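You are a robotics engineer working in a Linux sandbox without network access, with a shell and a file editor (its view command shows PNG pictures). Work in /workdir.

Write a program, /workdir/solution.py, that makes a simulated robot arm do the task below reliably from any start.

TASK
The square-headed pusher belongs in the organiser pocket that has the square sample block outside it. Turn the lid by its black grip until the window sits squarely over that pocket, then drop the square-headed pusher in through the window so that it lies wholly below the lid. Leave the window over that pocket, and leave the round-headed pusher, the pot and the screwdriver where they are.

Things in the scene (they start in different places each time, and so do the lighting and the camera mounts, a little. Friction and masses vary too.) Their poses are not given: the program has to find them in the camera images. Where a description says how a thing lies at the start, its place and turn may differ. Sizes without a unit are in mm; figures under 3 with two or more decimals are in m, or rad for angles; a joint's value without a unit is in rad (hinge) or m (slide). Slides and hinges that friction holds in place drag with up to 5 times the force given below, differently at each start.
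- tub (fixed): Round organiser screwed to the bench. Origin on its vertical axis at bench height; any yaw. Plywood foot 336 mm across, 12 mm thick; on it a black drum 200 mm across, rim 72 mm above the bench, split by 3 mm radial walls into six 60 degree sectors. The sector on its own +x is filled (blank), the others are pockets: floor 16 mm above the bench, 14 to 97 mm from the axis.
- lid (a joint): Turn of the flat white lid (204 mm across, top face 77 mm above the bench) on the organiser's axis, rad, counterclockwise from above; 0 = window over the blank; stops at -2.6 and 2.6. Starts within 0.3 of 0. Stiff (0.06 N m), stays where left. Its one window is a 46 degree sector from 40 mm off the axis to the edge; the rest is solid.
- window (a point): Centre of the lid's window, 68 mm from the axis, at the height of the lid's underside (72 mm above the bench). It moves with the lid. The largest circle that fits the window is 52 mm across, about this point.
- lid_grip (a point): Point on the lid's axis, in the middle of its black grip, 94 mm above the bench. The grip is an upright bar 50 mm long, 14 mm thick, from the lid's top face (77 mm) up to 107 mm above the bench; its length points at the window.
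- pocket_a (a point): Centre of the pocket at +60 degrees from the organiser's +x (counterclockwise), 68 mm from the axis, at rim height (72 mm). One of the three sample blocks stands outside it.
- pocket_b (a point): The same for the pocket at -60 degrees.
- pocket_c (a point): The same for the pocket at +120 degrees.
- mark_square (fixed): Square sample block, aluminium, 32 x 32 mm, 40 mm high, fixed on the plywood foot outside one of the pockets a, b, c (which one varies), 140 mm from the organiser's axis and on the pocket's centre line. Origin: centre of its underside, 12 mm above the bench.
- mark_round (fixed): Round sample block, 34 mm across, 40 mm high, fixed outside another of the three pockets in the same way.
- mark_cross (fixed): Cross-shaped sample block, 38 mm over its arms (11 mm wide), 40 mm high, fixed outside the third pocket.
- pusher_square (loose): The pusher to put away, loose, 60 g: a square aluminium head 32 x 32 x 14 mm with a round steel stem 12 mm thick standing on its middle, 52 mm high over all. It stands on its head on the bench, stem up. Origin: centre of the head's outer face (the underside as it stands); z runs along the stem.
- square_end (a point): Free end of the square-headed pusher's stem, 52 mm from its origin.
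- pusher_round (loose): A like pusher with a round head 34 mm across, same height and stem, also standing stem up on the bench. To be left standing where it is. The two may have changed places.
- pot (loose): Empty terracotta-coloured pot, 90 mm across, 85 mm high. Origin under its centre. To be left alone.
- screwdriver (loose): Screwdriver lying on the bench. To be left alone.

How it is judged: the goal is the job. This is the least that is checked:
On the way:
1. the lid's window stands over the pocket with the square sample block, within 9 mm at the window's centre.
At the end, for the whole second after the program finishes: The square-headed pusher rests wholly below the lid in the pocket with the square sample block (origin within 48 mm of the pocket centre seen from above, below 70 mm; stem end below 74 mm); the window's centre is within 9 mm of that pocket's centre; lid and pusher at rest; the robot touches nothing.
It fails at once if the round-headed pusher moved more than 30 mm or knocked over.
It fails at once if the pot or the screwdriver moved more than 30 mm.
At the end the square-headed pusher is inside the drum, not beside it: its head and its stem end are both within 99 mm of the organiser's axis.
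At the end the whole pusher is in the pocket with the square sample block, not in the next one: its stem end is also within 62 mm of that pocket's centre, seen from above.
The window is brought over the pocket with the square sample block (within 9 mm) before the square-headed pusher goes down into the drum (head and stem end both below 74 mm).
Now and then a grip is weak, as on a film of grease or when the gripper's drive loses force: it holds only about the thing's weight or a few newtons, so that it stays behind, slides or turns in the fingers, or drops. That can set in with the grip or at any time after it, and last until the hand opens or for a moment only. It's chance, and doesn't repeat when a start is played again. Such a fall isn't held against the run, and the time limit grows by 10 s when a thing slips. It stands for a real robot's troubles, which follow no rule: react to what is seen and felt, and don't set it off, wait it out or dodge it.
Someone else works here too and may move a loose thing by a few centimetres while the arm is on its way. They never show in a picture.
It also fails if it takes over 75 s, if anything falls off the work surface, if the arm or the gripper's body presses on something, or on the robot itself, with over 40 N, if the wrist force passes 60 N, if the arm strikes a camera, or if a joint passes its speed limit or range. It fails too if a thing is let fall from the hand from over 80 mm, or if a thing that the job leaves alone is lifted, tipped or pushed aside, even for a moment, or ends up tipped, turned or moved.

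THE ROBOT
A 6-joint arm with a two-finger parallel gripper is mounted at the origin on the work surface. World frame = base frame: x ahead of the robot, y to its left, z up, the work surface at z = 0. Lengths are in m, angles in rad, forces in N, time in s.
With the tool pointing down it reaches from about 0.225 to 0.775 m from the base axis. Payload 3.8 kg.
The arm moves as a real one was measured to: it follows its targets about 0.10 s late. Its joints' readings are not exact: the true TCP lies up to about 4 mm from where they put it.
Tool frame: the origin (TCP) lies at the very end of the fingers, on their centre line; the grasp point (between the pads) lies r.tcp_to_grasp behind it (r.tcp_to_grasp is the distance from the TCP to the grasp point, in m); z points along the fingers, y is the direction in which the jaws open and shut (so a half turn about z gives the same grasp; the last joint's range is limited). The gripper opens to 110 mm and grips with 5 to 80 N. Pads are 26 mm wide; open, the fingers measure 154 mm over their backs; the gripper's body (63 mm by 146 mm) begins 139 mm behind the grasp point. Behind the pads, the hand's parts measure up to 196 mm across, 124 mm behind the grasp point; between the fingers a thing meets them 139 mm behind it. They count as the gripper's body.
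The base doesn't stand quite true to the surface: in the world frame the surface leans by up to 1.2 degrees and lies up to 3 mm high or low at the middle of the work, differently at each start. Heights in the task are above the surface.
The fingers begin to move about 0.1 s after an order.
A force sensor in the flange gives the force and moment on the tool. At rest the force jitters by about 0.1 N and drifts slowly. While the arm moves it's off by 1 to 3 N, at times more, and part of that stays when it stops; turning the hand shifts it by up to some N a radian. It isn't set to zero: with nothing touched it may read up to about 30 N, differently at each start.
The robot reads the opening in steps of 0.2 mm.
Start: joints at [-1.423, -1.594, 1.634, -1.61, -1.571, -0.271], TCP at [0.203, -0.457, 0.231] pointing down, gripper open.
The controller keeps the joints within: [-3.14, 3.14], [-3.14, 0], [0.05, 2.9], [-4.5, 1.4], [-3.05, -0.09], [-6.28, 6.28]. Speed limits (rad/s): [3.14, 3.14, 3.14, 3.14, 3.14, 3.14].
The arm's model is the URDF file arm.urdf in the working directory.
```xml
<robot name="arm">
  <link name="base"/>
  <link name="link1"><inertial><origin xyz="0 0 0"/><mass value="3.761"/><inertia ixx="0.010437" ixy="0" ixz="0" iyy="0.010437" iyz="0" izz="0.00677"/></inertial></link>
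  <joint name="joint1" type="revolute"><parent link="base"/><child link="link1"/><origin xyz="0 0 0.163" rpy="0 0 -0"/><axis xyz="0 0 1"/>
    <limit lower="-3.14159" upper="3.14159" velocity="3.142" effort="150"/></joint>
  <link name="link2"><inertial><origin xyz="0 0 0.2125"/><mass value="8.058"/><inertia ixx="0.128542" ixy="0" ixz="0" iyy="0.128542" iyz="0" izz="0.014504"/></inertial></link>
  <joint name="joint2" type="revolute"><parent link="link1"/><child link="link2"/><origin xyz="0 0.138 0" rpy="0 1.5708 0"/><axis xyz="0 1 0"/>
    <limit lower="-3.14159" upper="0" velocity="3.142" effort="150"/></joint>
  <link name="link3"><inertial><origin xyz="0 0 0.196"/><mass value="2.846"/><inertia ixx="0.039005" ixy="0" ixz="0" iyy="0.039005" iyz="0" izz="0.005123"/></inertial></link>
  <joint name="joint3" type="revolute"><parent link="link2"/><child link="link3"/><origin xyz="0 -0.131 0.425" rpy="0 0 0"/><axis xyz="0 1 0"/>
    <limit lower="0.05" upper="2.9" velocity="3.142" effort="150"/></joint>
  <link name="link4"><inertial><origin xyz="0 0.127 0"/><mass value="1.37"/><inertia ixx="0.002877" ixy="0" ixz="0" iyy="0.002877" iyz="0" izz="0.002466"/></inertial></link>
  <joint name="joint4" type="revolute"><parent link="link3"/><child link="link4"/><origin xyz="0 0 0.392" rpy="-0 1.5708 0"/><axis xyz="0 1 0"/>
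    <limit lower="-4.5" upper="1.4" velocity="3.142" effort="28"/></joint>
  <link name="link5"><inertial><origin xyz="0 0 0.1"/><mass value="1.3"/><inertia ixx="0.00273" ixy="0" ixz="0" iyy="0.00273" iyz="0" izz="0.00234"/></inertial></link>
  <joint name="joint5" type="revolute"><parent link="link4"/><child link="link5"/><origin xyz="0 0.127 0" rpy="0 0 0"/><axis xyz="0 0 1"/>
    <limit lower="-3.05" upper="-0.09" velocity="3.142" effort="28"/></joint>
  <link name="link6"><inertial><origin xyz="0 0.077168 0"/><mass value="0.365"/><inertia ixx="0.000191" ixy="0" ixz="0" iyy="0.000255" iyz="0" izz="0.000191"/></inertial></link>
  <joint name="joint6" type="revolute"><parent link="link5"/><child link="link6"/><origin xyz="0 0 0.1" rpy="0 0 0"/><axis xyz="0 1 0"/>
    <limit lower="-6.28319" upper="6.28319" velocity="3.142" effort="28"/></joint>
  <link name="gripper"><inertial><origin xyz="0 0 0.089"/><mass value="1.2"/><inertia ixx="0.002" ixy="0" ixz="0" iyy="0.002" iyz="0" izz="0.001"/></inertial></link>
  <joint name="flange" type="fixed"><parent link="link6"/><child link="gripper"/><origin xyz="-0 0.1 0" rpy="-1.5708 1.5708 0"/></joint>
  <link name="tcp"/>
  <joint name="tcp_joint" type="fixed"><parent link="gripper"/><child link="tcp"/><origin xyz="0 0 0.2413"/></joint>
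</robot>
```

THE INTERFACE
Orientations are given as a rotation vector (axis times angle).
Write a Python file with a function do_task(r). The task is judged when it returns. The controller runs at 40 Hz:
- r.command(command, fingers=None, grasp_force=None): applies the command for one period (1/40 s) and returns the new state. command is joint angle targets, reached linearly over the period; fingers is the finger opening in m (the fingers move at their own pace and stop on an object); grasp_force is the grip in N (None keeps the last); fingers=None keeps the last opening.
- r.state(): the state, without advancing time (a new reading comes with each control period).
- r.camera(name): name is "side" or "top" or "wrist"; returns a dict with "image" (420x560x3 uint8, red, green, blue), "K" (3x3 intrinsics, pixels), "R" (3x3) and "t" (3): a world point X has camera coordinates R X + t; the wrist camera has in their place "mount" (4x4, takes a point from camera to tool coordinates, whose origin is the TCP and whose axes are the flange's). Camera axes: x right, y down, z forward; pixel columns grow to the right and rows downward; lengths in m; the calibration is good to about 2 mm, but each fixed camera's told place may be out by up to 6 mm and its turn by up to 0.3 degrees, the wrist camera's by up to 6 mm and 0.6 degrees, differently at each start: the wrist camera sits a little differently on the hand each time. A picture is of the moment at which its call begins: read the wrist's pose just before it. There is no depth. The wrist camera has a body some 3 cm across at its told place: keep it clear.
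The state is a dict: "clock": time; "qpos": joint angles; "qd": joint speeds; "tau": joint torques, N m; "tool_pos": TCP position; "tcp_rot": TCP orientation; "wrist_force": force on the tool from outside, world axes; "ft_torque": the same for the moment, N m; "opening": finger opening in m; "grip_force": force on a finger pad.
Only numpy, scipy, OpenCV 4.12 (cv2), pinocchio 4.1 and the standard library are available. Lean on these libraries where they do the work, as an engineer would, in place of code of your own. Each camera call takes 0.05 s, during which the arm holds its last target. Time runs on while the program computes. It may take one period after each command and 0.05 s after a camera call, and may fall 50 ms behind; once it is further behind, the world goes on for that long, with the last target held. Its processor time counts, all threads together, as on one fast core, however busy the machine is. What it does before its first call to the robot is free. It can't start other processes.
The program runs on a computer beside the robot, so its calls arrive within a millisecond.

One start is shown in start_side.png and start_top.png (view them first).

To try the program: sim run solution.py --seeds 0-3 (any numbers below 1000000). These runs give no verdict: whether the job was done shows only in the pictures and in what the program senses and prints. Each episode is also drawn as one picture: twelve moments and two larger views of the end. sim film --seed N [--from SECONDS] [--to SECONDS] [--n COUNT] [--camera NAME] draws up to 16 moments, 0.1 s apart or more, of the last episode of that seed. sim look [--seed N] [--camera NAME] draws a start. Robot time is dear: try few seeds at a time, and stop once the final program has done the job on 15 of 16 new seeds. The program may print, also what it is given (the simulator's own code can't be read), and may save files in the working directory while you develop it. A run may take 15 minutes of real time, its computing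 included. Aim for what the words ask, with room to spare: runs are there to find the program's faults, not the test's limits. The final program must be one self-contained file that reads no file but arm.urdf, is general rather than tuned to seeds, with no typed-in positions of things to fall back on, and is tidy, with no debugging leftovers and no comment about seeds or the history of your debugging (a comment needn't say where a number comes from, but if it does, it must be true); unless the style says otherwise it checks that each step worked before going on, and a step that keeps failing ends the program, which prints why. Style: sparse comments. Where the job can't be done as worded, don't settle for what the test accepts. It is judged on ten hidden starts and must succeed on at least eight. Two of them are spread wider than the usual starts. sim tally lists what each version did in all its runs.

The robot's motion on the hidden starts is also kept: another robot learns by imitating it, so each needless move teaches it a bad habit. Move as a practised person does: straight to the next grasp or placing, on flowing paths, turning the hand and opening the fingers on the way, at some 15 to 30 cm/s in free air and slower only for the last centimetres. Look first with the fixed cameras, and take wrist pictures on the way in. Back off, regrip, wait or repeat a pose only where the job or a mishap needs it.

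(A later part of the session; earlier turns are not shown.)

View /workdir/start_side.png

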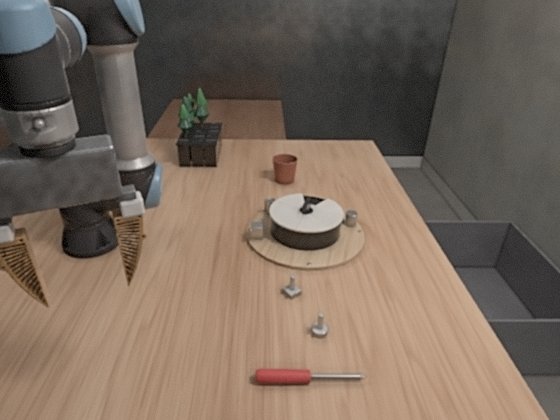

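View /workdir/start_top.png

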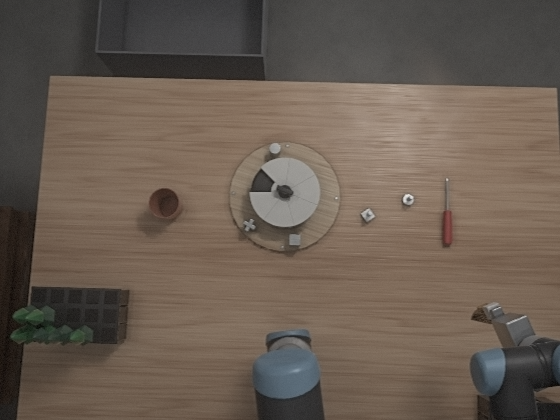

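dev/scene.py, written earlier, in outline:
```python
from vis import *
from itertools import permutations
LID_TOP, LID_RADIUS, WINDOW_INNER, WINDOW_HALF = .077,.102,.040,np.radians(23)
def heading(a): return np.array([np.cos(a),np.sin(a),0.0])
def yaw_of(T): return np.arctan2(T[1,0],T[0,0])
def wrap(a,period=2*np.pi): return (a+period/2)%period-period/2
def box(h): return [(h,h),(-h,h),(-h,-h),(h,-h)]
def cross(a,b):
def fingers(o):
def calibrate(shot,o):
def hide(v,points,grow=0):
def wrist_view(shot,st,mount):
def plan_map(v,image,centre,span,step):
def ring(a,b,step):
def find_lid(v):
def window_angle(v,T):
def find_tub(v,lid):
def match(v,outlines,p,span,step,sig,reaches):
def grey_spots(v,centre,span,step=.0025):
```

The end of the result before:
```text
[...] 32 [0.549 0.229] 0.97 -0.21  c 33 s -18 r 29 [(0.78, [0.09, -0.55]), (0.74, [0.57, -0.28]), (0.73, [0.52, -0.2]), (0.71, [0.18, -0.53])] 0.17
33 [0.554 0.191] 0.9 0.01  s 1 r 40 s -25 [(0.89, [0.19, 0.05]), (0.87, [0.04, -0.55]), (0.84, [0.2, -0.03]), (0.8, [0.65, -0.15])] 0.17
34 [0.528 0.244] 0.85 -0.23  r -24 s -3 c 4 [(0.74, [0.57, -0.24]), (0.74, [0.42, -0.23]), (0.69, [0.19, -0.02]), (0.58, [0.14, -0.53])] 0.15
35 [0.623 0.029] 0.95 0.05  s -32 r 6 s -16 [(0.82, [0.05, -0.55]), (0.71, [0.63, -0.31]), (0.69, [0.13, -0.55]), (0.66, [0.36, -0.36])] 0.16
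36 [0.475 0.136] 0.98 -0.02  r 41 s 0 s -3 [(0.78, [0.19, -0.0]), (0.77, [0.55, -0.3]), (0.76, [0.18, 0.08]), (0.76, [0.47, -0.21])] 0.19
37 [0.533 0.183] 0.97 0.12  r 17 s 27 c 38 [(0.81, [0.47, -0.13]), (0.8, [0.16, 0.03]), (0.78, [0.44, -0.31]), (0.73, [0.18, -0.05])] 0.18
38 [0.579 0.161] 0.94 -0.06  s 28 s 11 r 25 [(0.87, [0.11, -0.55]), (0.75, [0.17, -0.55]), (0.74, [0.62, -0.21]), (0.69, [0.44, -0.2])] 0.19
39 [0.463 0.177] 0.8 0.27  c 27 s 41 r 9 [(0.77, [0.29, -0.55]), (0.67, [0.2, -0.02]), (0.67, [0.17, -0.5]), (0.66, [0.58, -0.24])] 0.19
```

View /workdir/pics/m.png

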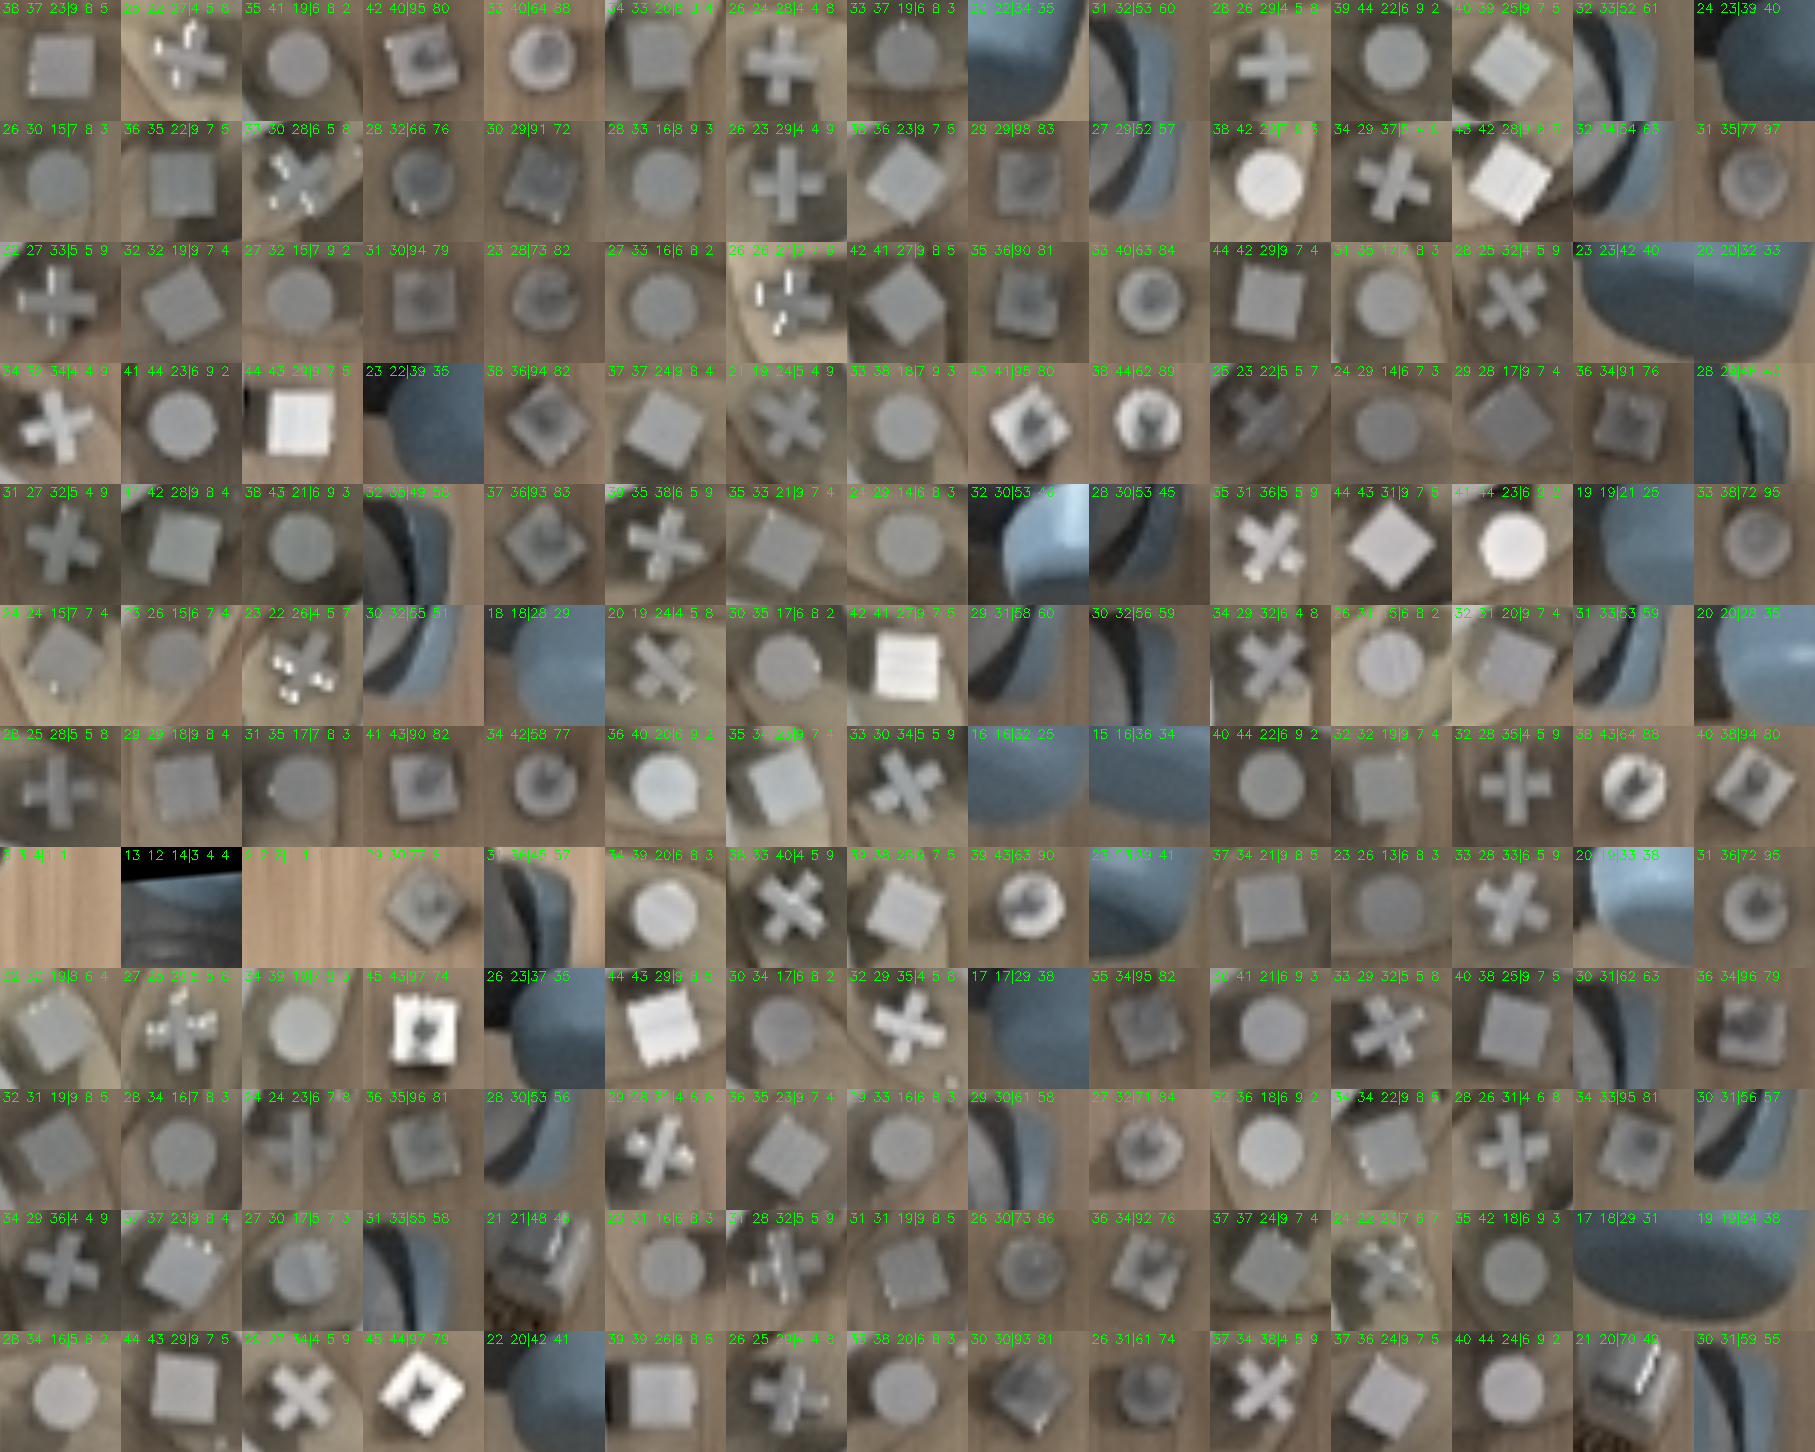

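```bash
cd /workdir; cat > dev/t2.py <<'E'
import sys,pickle,glob,time; sys.path.insert(0,'dev')
from scene import *
np.set_printoptions(suppress=True,linewidth=200)
tiles=[]
for k in ['0.04531','0.06804','0.03442']:
    d=pickle.load(open(f'data/probe_{k}.pkl','rb')); P=d['pics']; c=P[0]
    v=View(c['image'],c['K'],np.linalg.inv(frame(c['t'],c['R']))); lid,q,_=find_lid(v); tub=find_tub(v,lid)
    print('top',(lid[:3,3]*1000).round(1),np.degrees([yaw_of(lid),tub]).round(1),q)
    mount,q=calibrate(P[2],P[2]['state']['opening'])
    for p in P[5:9]:
        t0=time.time(); v=wrist_view(p,p['state'],mount)
        T=v.search(LID,[lid],grid(.018,.0015))[1]
        A,q,s=v.fit(LID,T,[.01,.01,.01,.01,.01,.1],(6,4,2,2,2))
        print(p['tag'],(apply(A,np.array([0,0,.077]))*1000).round(1),np.degrees([yaw_of(A),*A[:2,2]]).round(2),round(q,2),round(s,2),round(time.time()-t0,3),end=' ')
        for pk in POCKETS:
            o=match(v,BLOCKS,apply(A,turn(tub+pk-yaw_of(A))@[.14,0,0]),.006,.0015,[.003,.003,1e-5,1e-5,1e-5,.2],(3,2,2))
            n=max(o,key=lambda k:o[k][1]); print(n,round(o[n][1],2),round(o[n][2],2),round(np.degrees(wrap(np.arctan2(*(apply(o[n][0],np.array([0,0,.052]))-apply(A,np.array([0,0,.052])))[1::-1])-pk)),1),end=' | ')
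        print()
    for p in P[9:]:
        t0=time.time(); v=wrist_view(p,p['state'],mount); hide_tub(v,A)
        for g,c in grey_spots(v,np.r_[d['P'][0],HEAD_TOP+A[2,3]],.2):
            if g<.4: continue
            o=match(v,HEADS,c-[0,0,HEAD_TOP],.006,.0015,[.005,.005,.003,1e-5,1e-5,.2],(3,2,2))
            n=max(o,key=lambda k:o[k][1]); T=o[n][0]
            T1=v.fit(HEADS[n],T,[.01,.01,.02,1e-5,1e-5,.2],(2,2,2))[0]
            O=np.concatenate([HEADS[n],arc(.006,.052,20)])
            T2=v.fit(O,T,[.01,.01,.02,1e-5,1e-5,.2],(2,2,2))[0]
            pred=A[2,3]-A[:2,2]@(T[:2,3]-A[:2,3])
            print('  ',p['tag'],round(g,2),n,[round(x[1],2) for x in o.values()],round(o[n][2],2),(T[:3,3]*1000).round(1),round(np.degrees(yaw_of(T))%90,1),'z free',round(T1[2,3]*1000,1),round(T2[2,3]*1000,1),'plane',round(pred*1000,1))
            uv=v.trace(O,T2)[0]; c0=uv.mean(0).astype(int)-40
            t=cv2.warpAffine(v.image[...,::-1].copy(),np.array([[3,0,-3.*c0[0]],[0,3,-3*c0[1]]]),(240,240),flags=cv2.INTER_CUBIC)
            for u in uv: cv2.circle(t,tuple(((u-c0)*3).round().astype(int).tolist()),0,(0,255,0),-1)
            tiles.append(t)
tiles+=[tiles[0]*0]*(-len(tiles)%7)
cv2.imwrite('pics/m.png',np.vstack([np.hstack(tiles[i:i+7]) for i in range(0,len(tiles),7)]))
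E
python3 dev/t2.py
```

View /workdir/pics/m.png

```text
top [595.   58.6   0. ] [-179.8 -180.9] 0.9510653133567186
move [586.7  59.2  77.5] [-178.96    0.12   -0.22] 0.98 0.92 0.042 round 0.86 0.58 179.6 | square 0.99 0.25 179.6 | cross 0.94 1.0 179.6 | 
lid [587.   58.9  77.8] [-178.99    0.2    -0.3 ] 0.98 0.86 0.032 square 0.0 0.0 178.2 | square 0.61 0.22 -179.6 | cross 0.89 1.0 179.7 | 
lid [587.2  59.   77.7] [-178.86    0.25   -0.31] 0.97 0.68 0.034 round 0.94 0.28 179.4 | square 0.49 0.08 175.4 | cross 0.86 1.0 179.7 | 
lid [587.7  59.6  77.4] [-179.31    0.08   -0.43] 0.97 0.63 0.03 round 0.51 1.0 179.5 | square 0.0 0.0 -177.6 | cross 0.92 1.0 179.5 | 
   move 0.95 square [np.float64(0.91), np.float64(0.27)] 1.0 [ 574.5 -202.2   -4.5] 72.8 z free -9.4 -9.1 plane -1.5
   move 0.93 round [np.float64(0.53), np.float64(0.66)] 1.0 [ 412.8 -220.5   -3.1] 89.1 z free -11.1 -11.7 plane -1.5
   move 0.94 round [np.float64(0.46), np.float64(0.75)] 1.0 [ 412.9 -219.5   -4.6] 88.7 z free -13.2 -12.6 plane -1.5
   move 0.9 square [np.float64(0.84), np.float64(0.36)] 1.0 [ 573.5 -201.8   -2. ] 72.8 z free -5.4 -6.7 plane -1.5
   push 0.94 round [np.float64(0.49), np.float64(0.75)] 1.0 [ 412.9 -219.2   -4.3] 88.8 z free -12.4 -11.5 plane -1.4
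   push 0.88 square [np.float64(0.86), np.float64(0.39)] 1.0 [ 573.4 -201.9   -1.8] 72.8 z free -4.7 -6.3 plane -1.5
   push 0.94 round [np.float64(0.49), np.float64(0.59)] 1.0 [ 413.  -219.    -4.7] 88.9 z free -12.9 -12.3 plane -1.4
   push 0.88 square [np.float64(0.85), np.float64(0.29)] 1.0 [ 574.  -201.7   -3. ] 72.7 z free -5.6 -6.4 plane -1.5
top [632.4 177.8  -0. ] [147.7 158. ] 0.9748456800214349
move [635.4 169.6  72.1] [148.12   0.83   0.22] 0.94 0.9 0.02 square 0.88 0.67 158.3 | square 0.0 0.0 161.2 | round 0.48 1.0 158.1 | 
lid [635.6 169.2  72.5] [147.93   0.49  -0.03] 0.97 0.9 0.026 square 0.79 0.61 158.1 | cross 0.86 0.61 158.3 | square 0.48 1.0 158.4 | 
lid [635.6 169.2  72.4] [147.98   0.44   0.06] 0.96 0.7 0.027 square 0.69 1.0 158.1 | square 0.0 0.0 161.0 | round 0.43 1.0 158.2 | 
lid [636.5 169.5  71.9] [147.63   0.53   0.02] 0.97 0.66 0.022 square 0.63 1.0 158.1 | square 0.0 0.0 161.0 | square 0.43 1.0 158.3 | 
   move 0.93 square [np.float64(0.92), np.float64(0.38)] 0.58 [ 529.3 -186.4   -6.9] 4.3 z free -12.9 -12.9 plane -4.0
   move 0.88 round [np.float64(0.52), np.float64(0.62)] 1.0 [ 643.8 -159.4   -9.4] 88.8 z free -18.0 -15.1 plane -5.1
   move 0.92 square [np.float64(0.97), np.float64(0.35)] 1.0 [ 529.8 -184.6   -7.6] 4.2 z free -10.1 -9.9 plane -4.0
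   move 0.91 round [np.float64(0.45), np.float64(0.69)] 1.0 [ 644.  -157.6   -9.5] 88.8 z free -19.1 -17.0 plane -5.1
   push 0.93 square [np.float64(0.94), np.float64(0.43)] 1.0 [ 529.7 -184.3   -5.8] 3.1 z free -6.5 -5.3 plane -4.0
   push 0.89 round [np.float64(0.57), np.float64(0.82)] 0.73 [ 642.8 -157.2   -6.4] 89.7 z free -12.7 -9.1 plane -5.1
   push 0.92 square [np.float64(0.92), np.float64(0.38)] 1.0 [ 529.7 -184.1   -5.7] 3.4 z free -6.0 -6.1 plane -4.0
   push 0.81 round [np.float64(0.6), np.float64(0.83)] 0.5 [ 642.7 -157.3   -5.7] 89.9 z free -11.8 -11.8 plane -5.1
top [541.  146.5   0. ] [-141.4 -147.7] 0.9530307038805235
move [531.2 147.6  75.5] [-141.19   -0.48   -1.24] 0.95 0.88 0.025 cross 0.9 1.0 -147.4 | square 0.89 1.0 -147.7 | round 0.96 0.39 -147.7 | 
lid [530.9 146.7  75.8] [-141.01   -0.4    -0.9 ] 0.95 0.89 0.021 cross 0.9 1.0 -147.3 | square 0.73 1.0 -147.5 | round 0.92 0.25 -147.1 | 
lid [530.9 146.6  75.7] [-141.02   -0.48   -0.88] 0.94 0.79 0.026 cross 0.93 1.0 -147.3 | square 0.6 1.0 -147.5 | round 0.77 0.61 -147.0 | 
lid [531.2 145.8  75.8] [-141.11   -0.32   -0.64] 0.9 0.76 0.021 cross 0.9 0.67 -147.3 | square 0.74 0.78 -147.3 | round 0.9 0.47 -146.8 | 
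   move 0.9 round [np.float64(0.45), np.float64(0.71)] 0.98 [ 653.2 -178.3   -3.1] 89.4 z free -10.1 -9.2 plane -4.1
   move 0.62 square [np.float64(0.95), np.float64(0.55)] 0.44 [ 546.3 -246.    -0.9] 38.7 z free -0.9 -0.9 plane -5.4
   move 0.44 square [np.float64(0.78), np.float64(0.42)] 0.67 [ 560.1 -253.4   -2.5] 38.7 z free -9.6 -9.6 plane -5.4
   push 0.98 square [np.float64(0.84), np.float64(0.38)] 1.0 [ 563.3 -256.6   -3.8] 39.1 z free -8.4 -7.8 plane -5.5
   push 0.92 round [np.float64(0.51), np.float64(0.73)] 0.83 [ 654.  -177.8   -4. ] 89.2 z free -13.2 -12.6 plane -4.1
   push 0.98 square [np.float64(0.8), np.float64(0.29)] 1.0 [ 563.3 -256.7   -4.9] 39.3 z free -8.4 -9.6 plane -5.5
   push 0.94 round [np.float64(0.48), np.float64(0.76)] 0.56 [ 652.7 -178.4   -2.2] 89.7 z free -11.8 -7.7 plane -4.1
```

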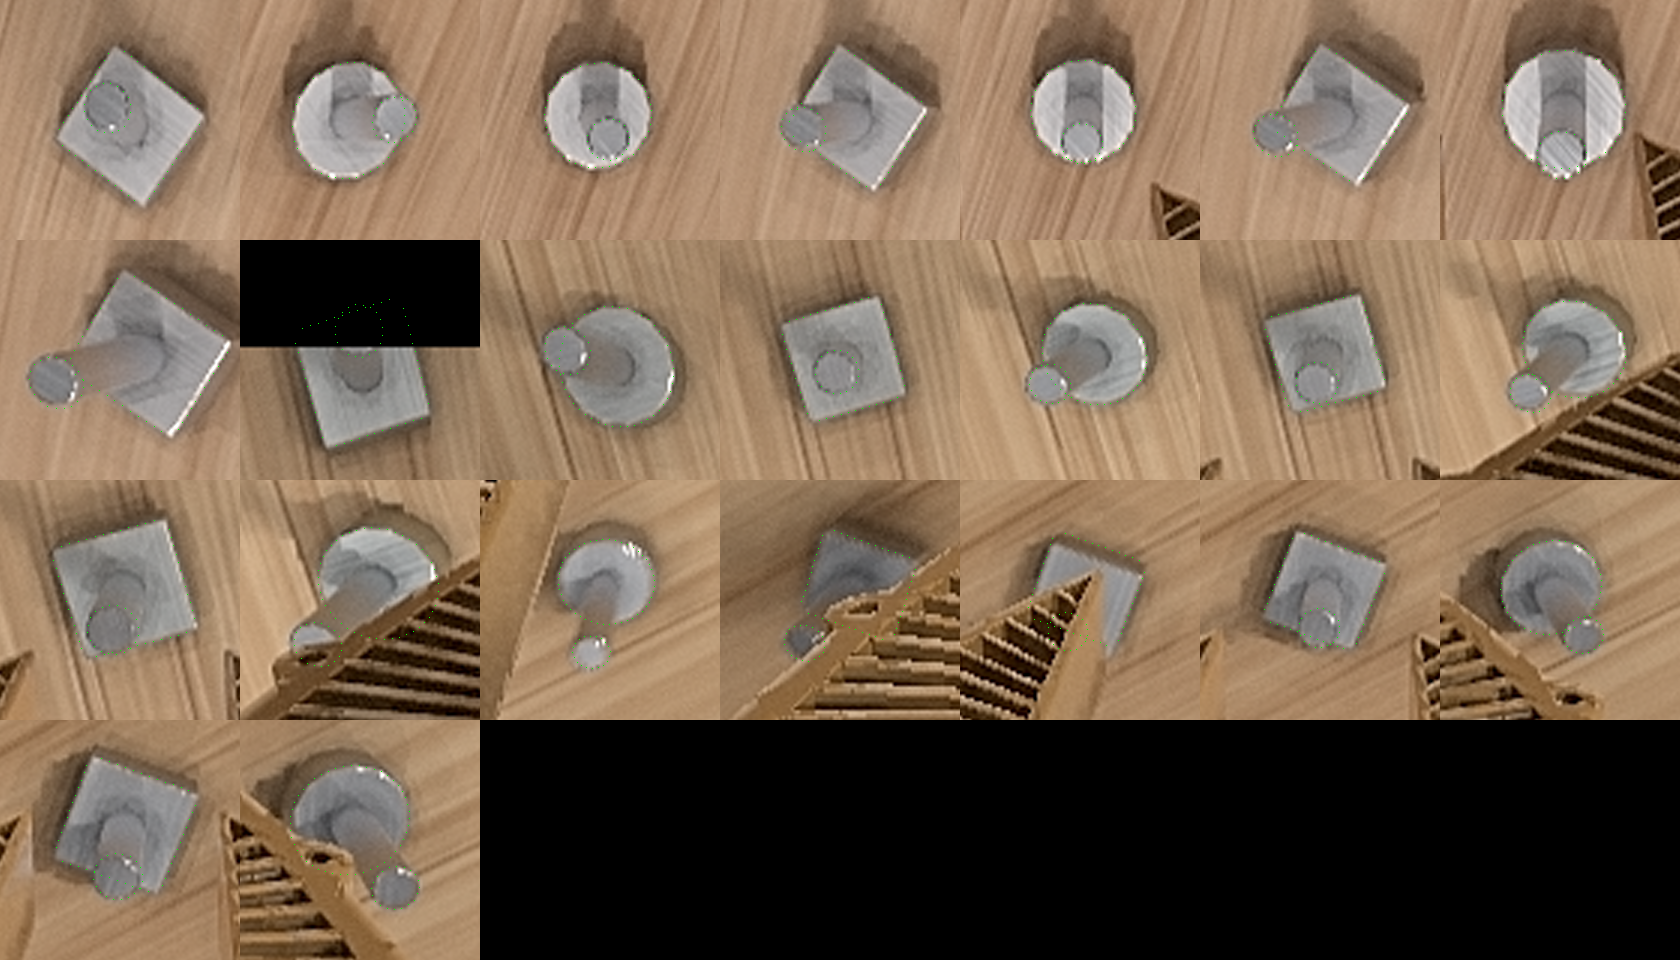

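```bash
cd /workdir; cat > dev/t3.py <<'E'
import sys,pickle,glob,time; sys.path.insert(0,'dev')
from scene import *
tiles=[]
for k in ['0.04531','0.06804','0.03442']:
    d=pickle.load(open(f'data/probe_{k}.pkl','rb')); P=d['pics']; c=P[0]
    v=View(c['image'],c['K'],np.linalg.inv(frame(c['t'],c['R']))); lid,q,_=find_lid(v); tub=find_tub(v,lid)
    mount,q=calibrate(P[2],P[2]['state']['opening'])
    for p in P[5:9]:
        v=wrist_view(p,p['state'],mount)
        T=v.search(LID,[lid],grid(.018,.0015))[1]
        A,q,s=v.fit(LID,T,[.01,.01,.01,.01,.01,.1],(6,4,2,2,2))
        for pk in POCKETS:
            o=match(v,BLOCKS,apply(A,turn(tub+pk-yaw_of(A))@[.14,0,0]),.006,.0015,[.003,.003,1e-5,1e-5,1e-5,.2],(3,2,2))
            n=max(o,key=lambda k:o[k][1])
            if o[n][2]<.5: continue
            uv=v.trace(BLOCKS[n],o[n][0])[0]; c0=uv.mean(0).astype(int)-40
            t=cv2.warpAffine(v.image[...,::-1].copy(),np.array([[3,0,-3.*c0[0]],[0,3,-3*c0[1]]]),(240,240),flags=cv2.INTER_CUBIC)
            for u in uv: cv2.circle(t,tuple(((u-c0)*3).round().astype(int).tolist()),1,(0,255,0),-1)
            cv2.putText(t,str([int(x[1]*100) for x in o.values()]),(2,14),0,.5,(0,255,0));tiles.append(t)
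tiles+=[tiles[0]*0]*(-len(tiles)%7)
cv2.imwrite('pics/m.png',np.vstack([np.hstack(tiles[i:i+7]) for i in range(0,len(tiles),7)]))
E
python3 dev/t3.py
```

View /workdir/pics/m.png

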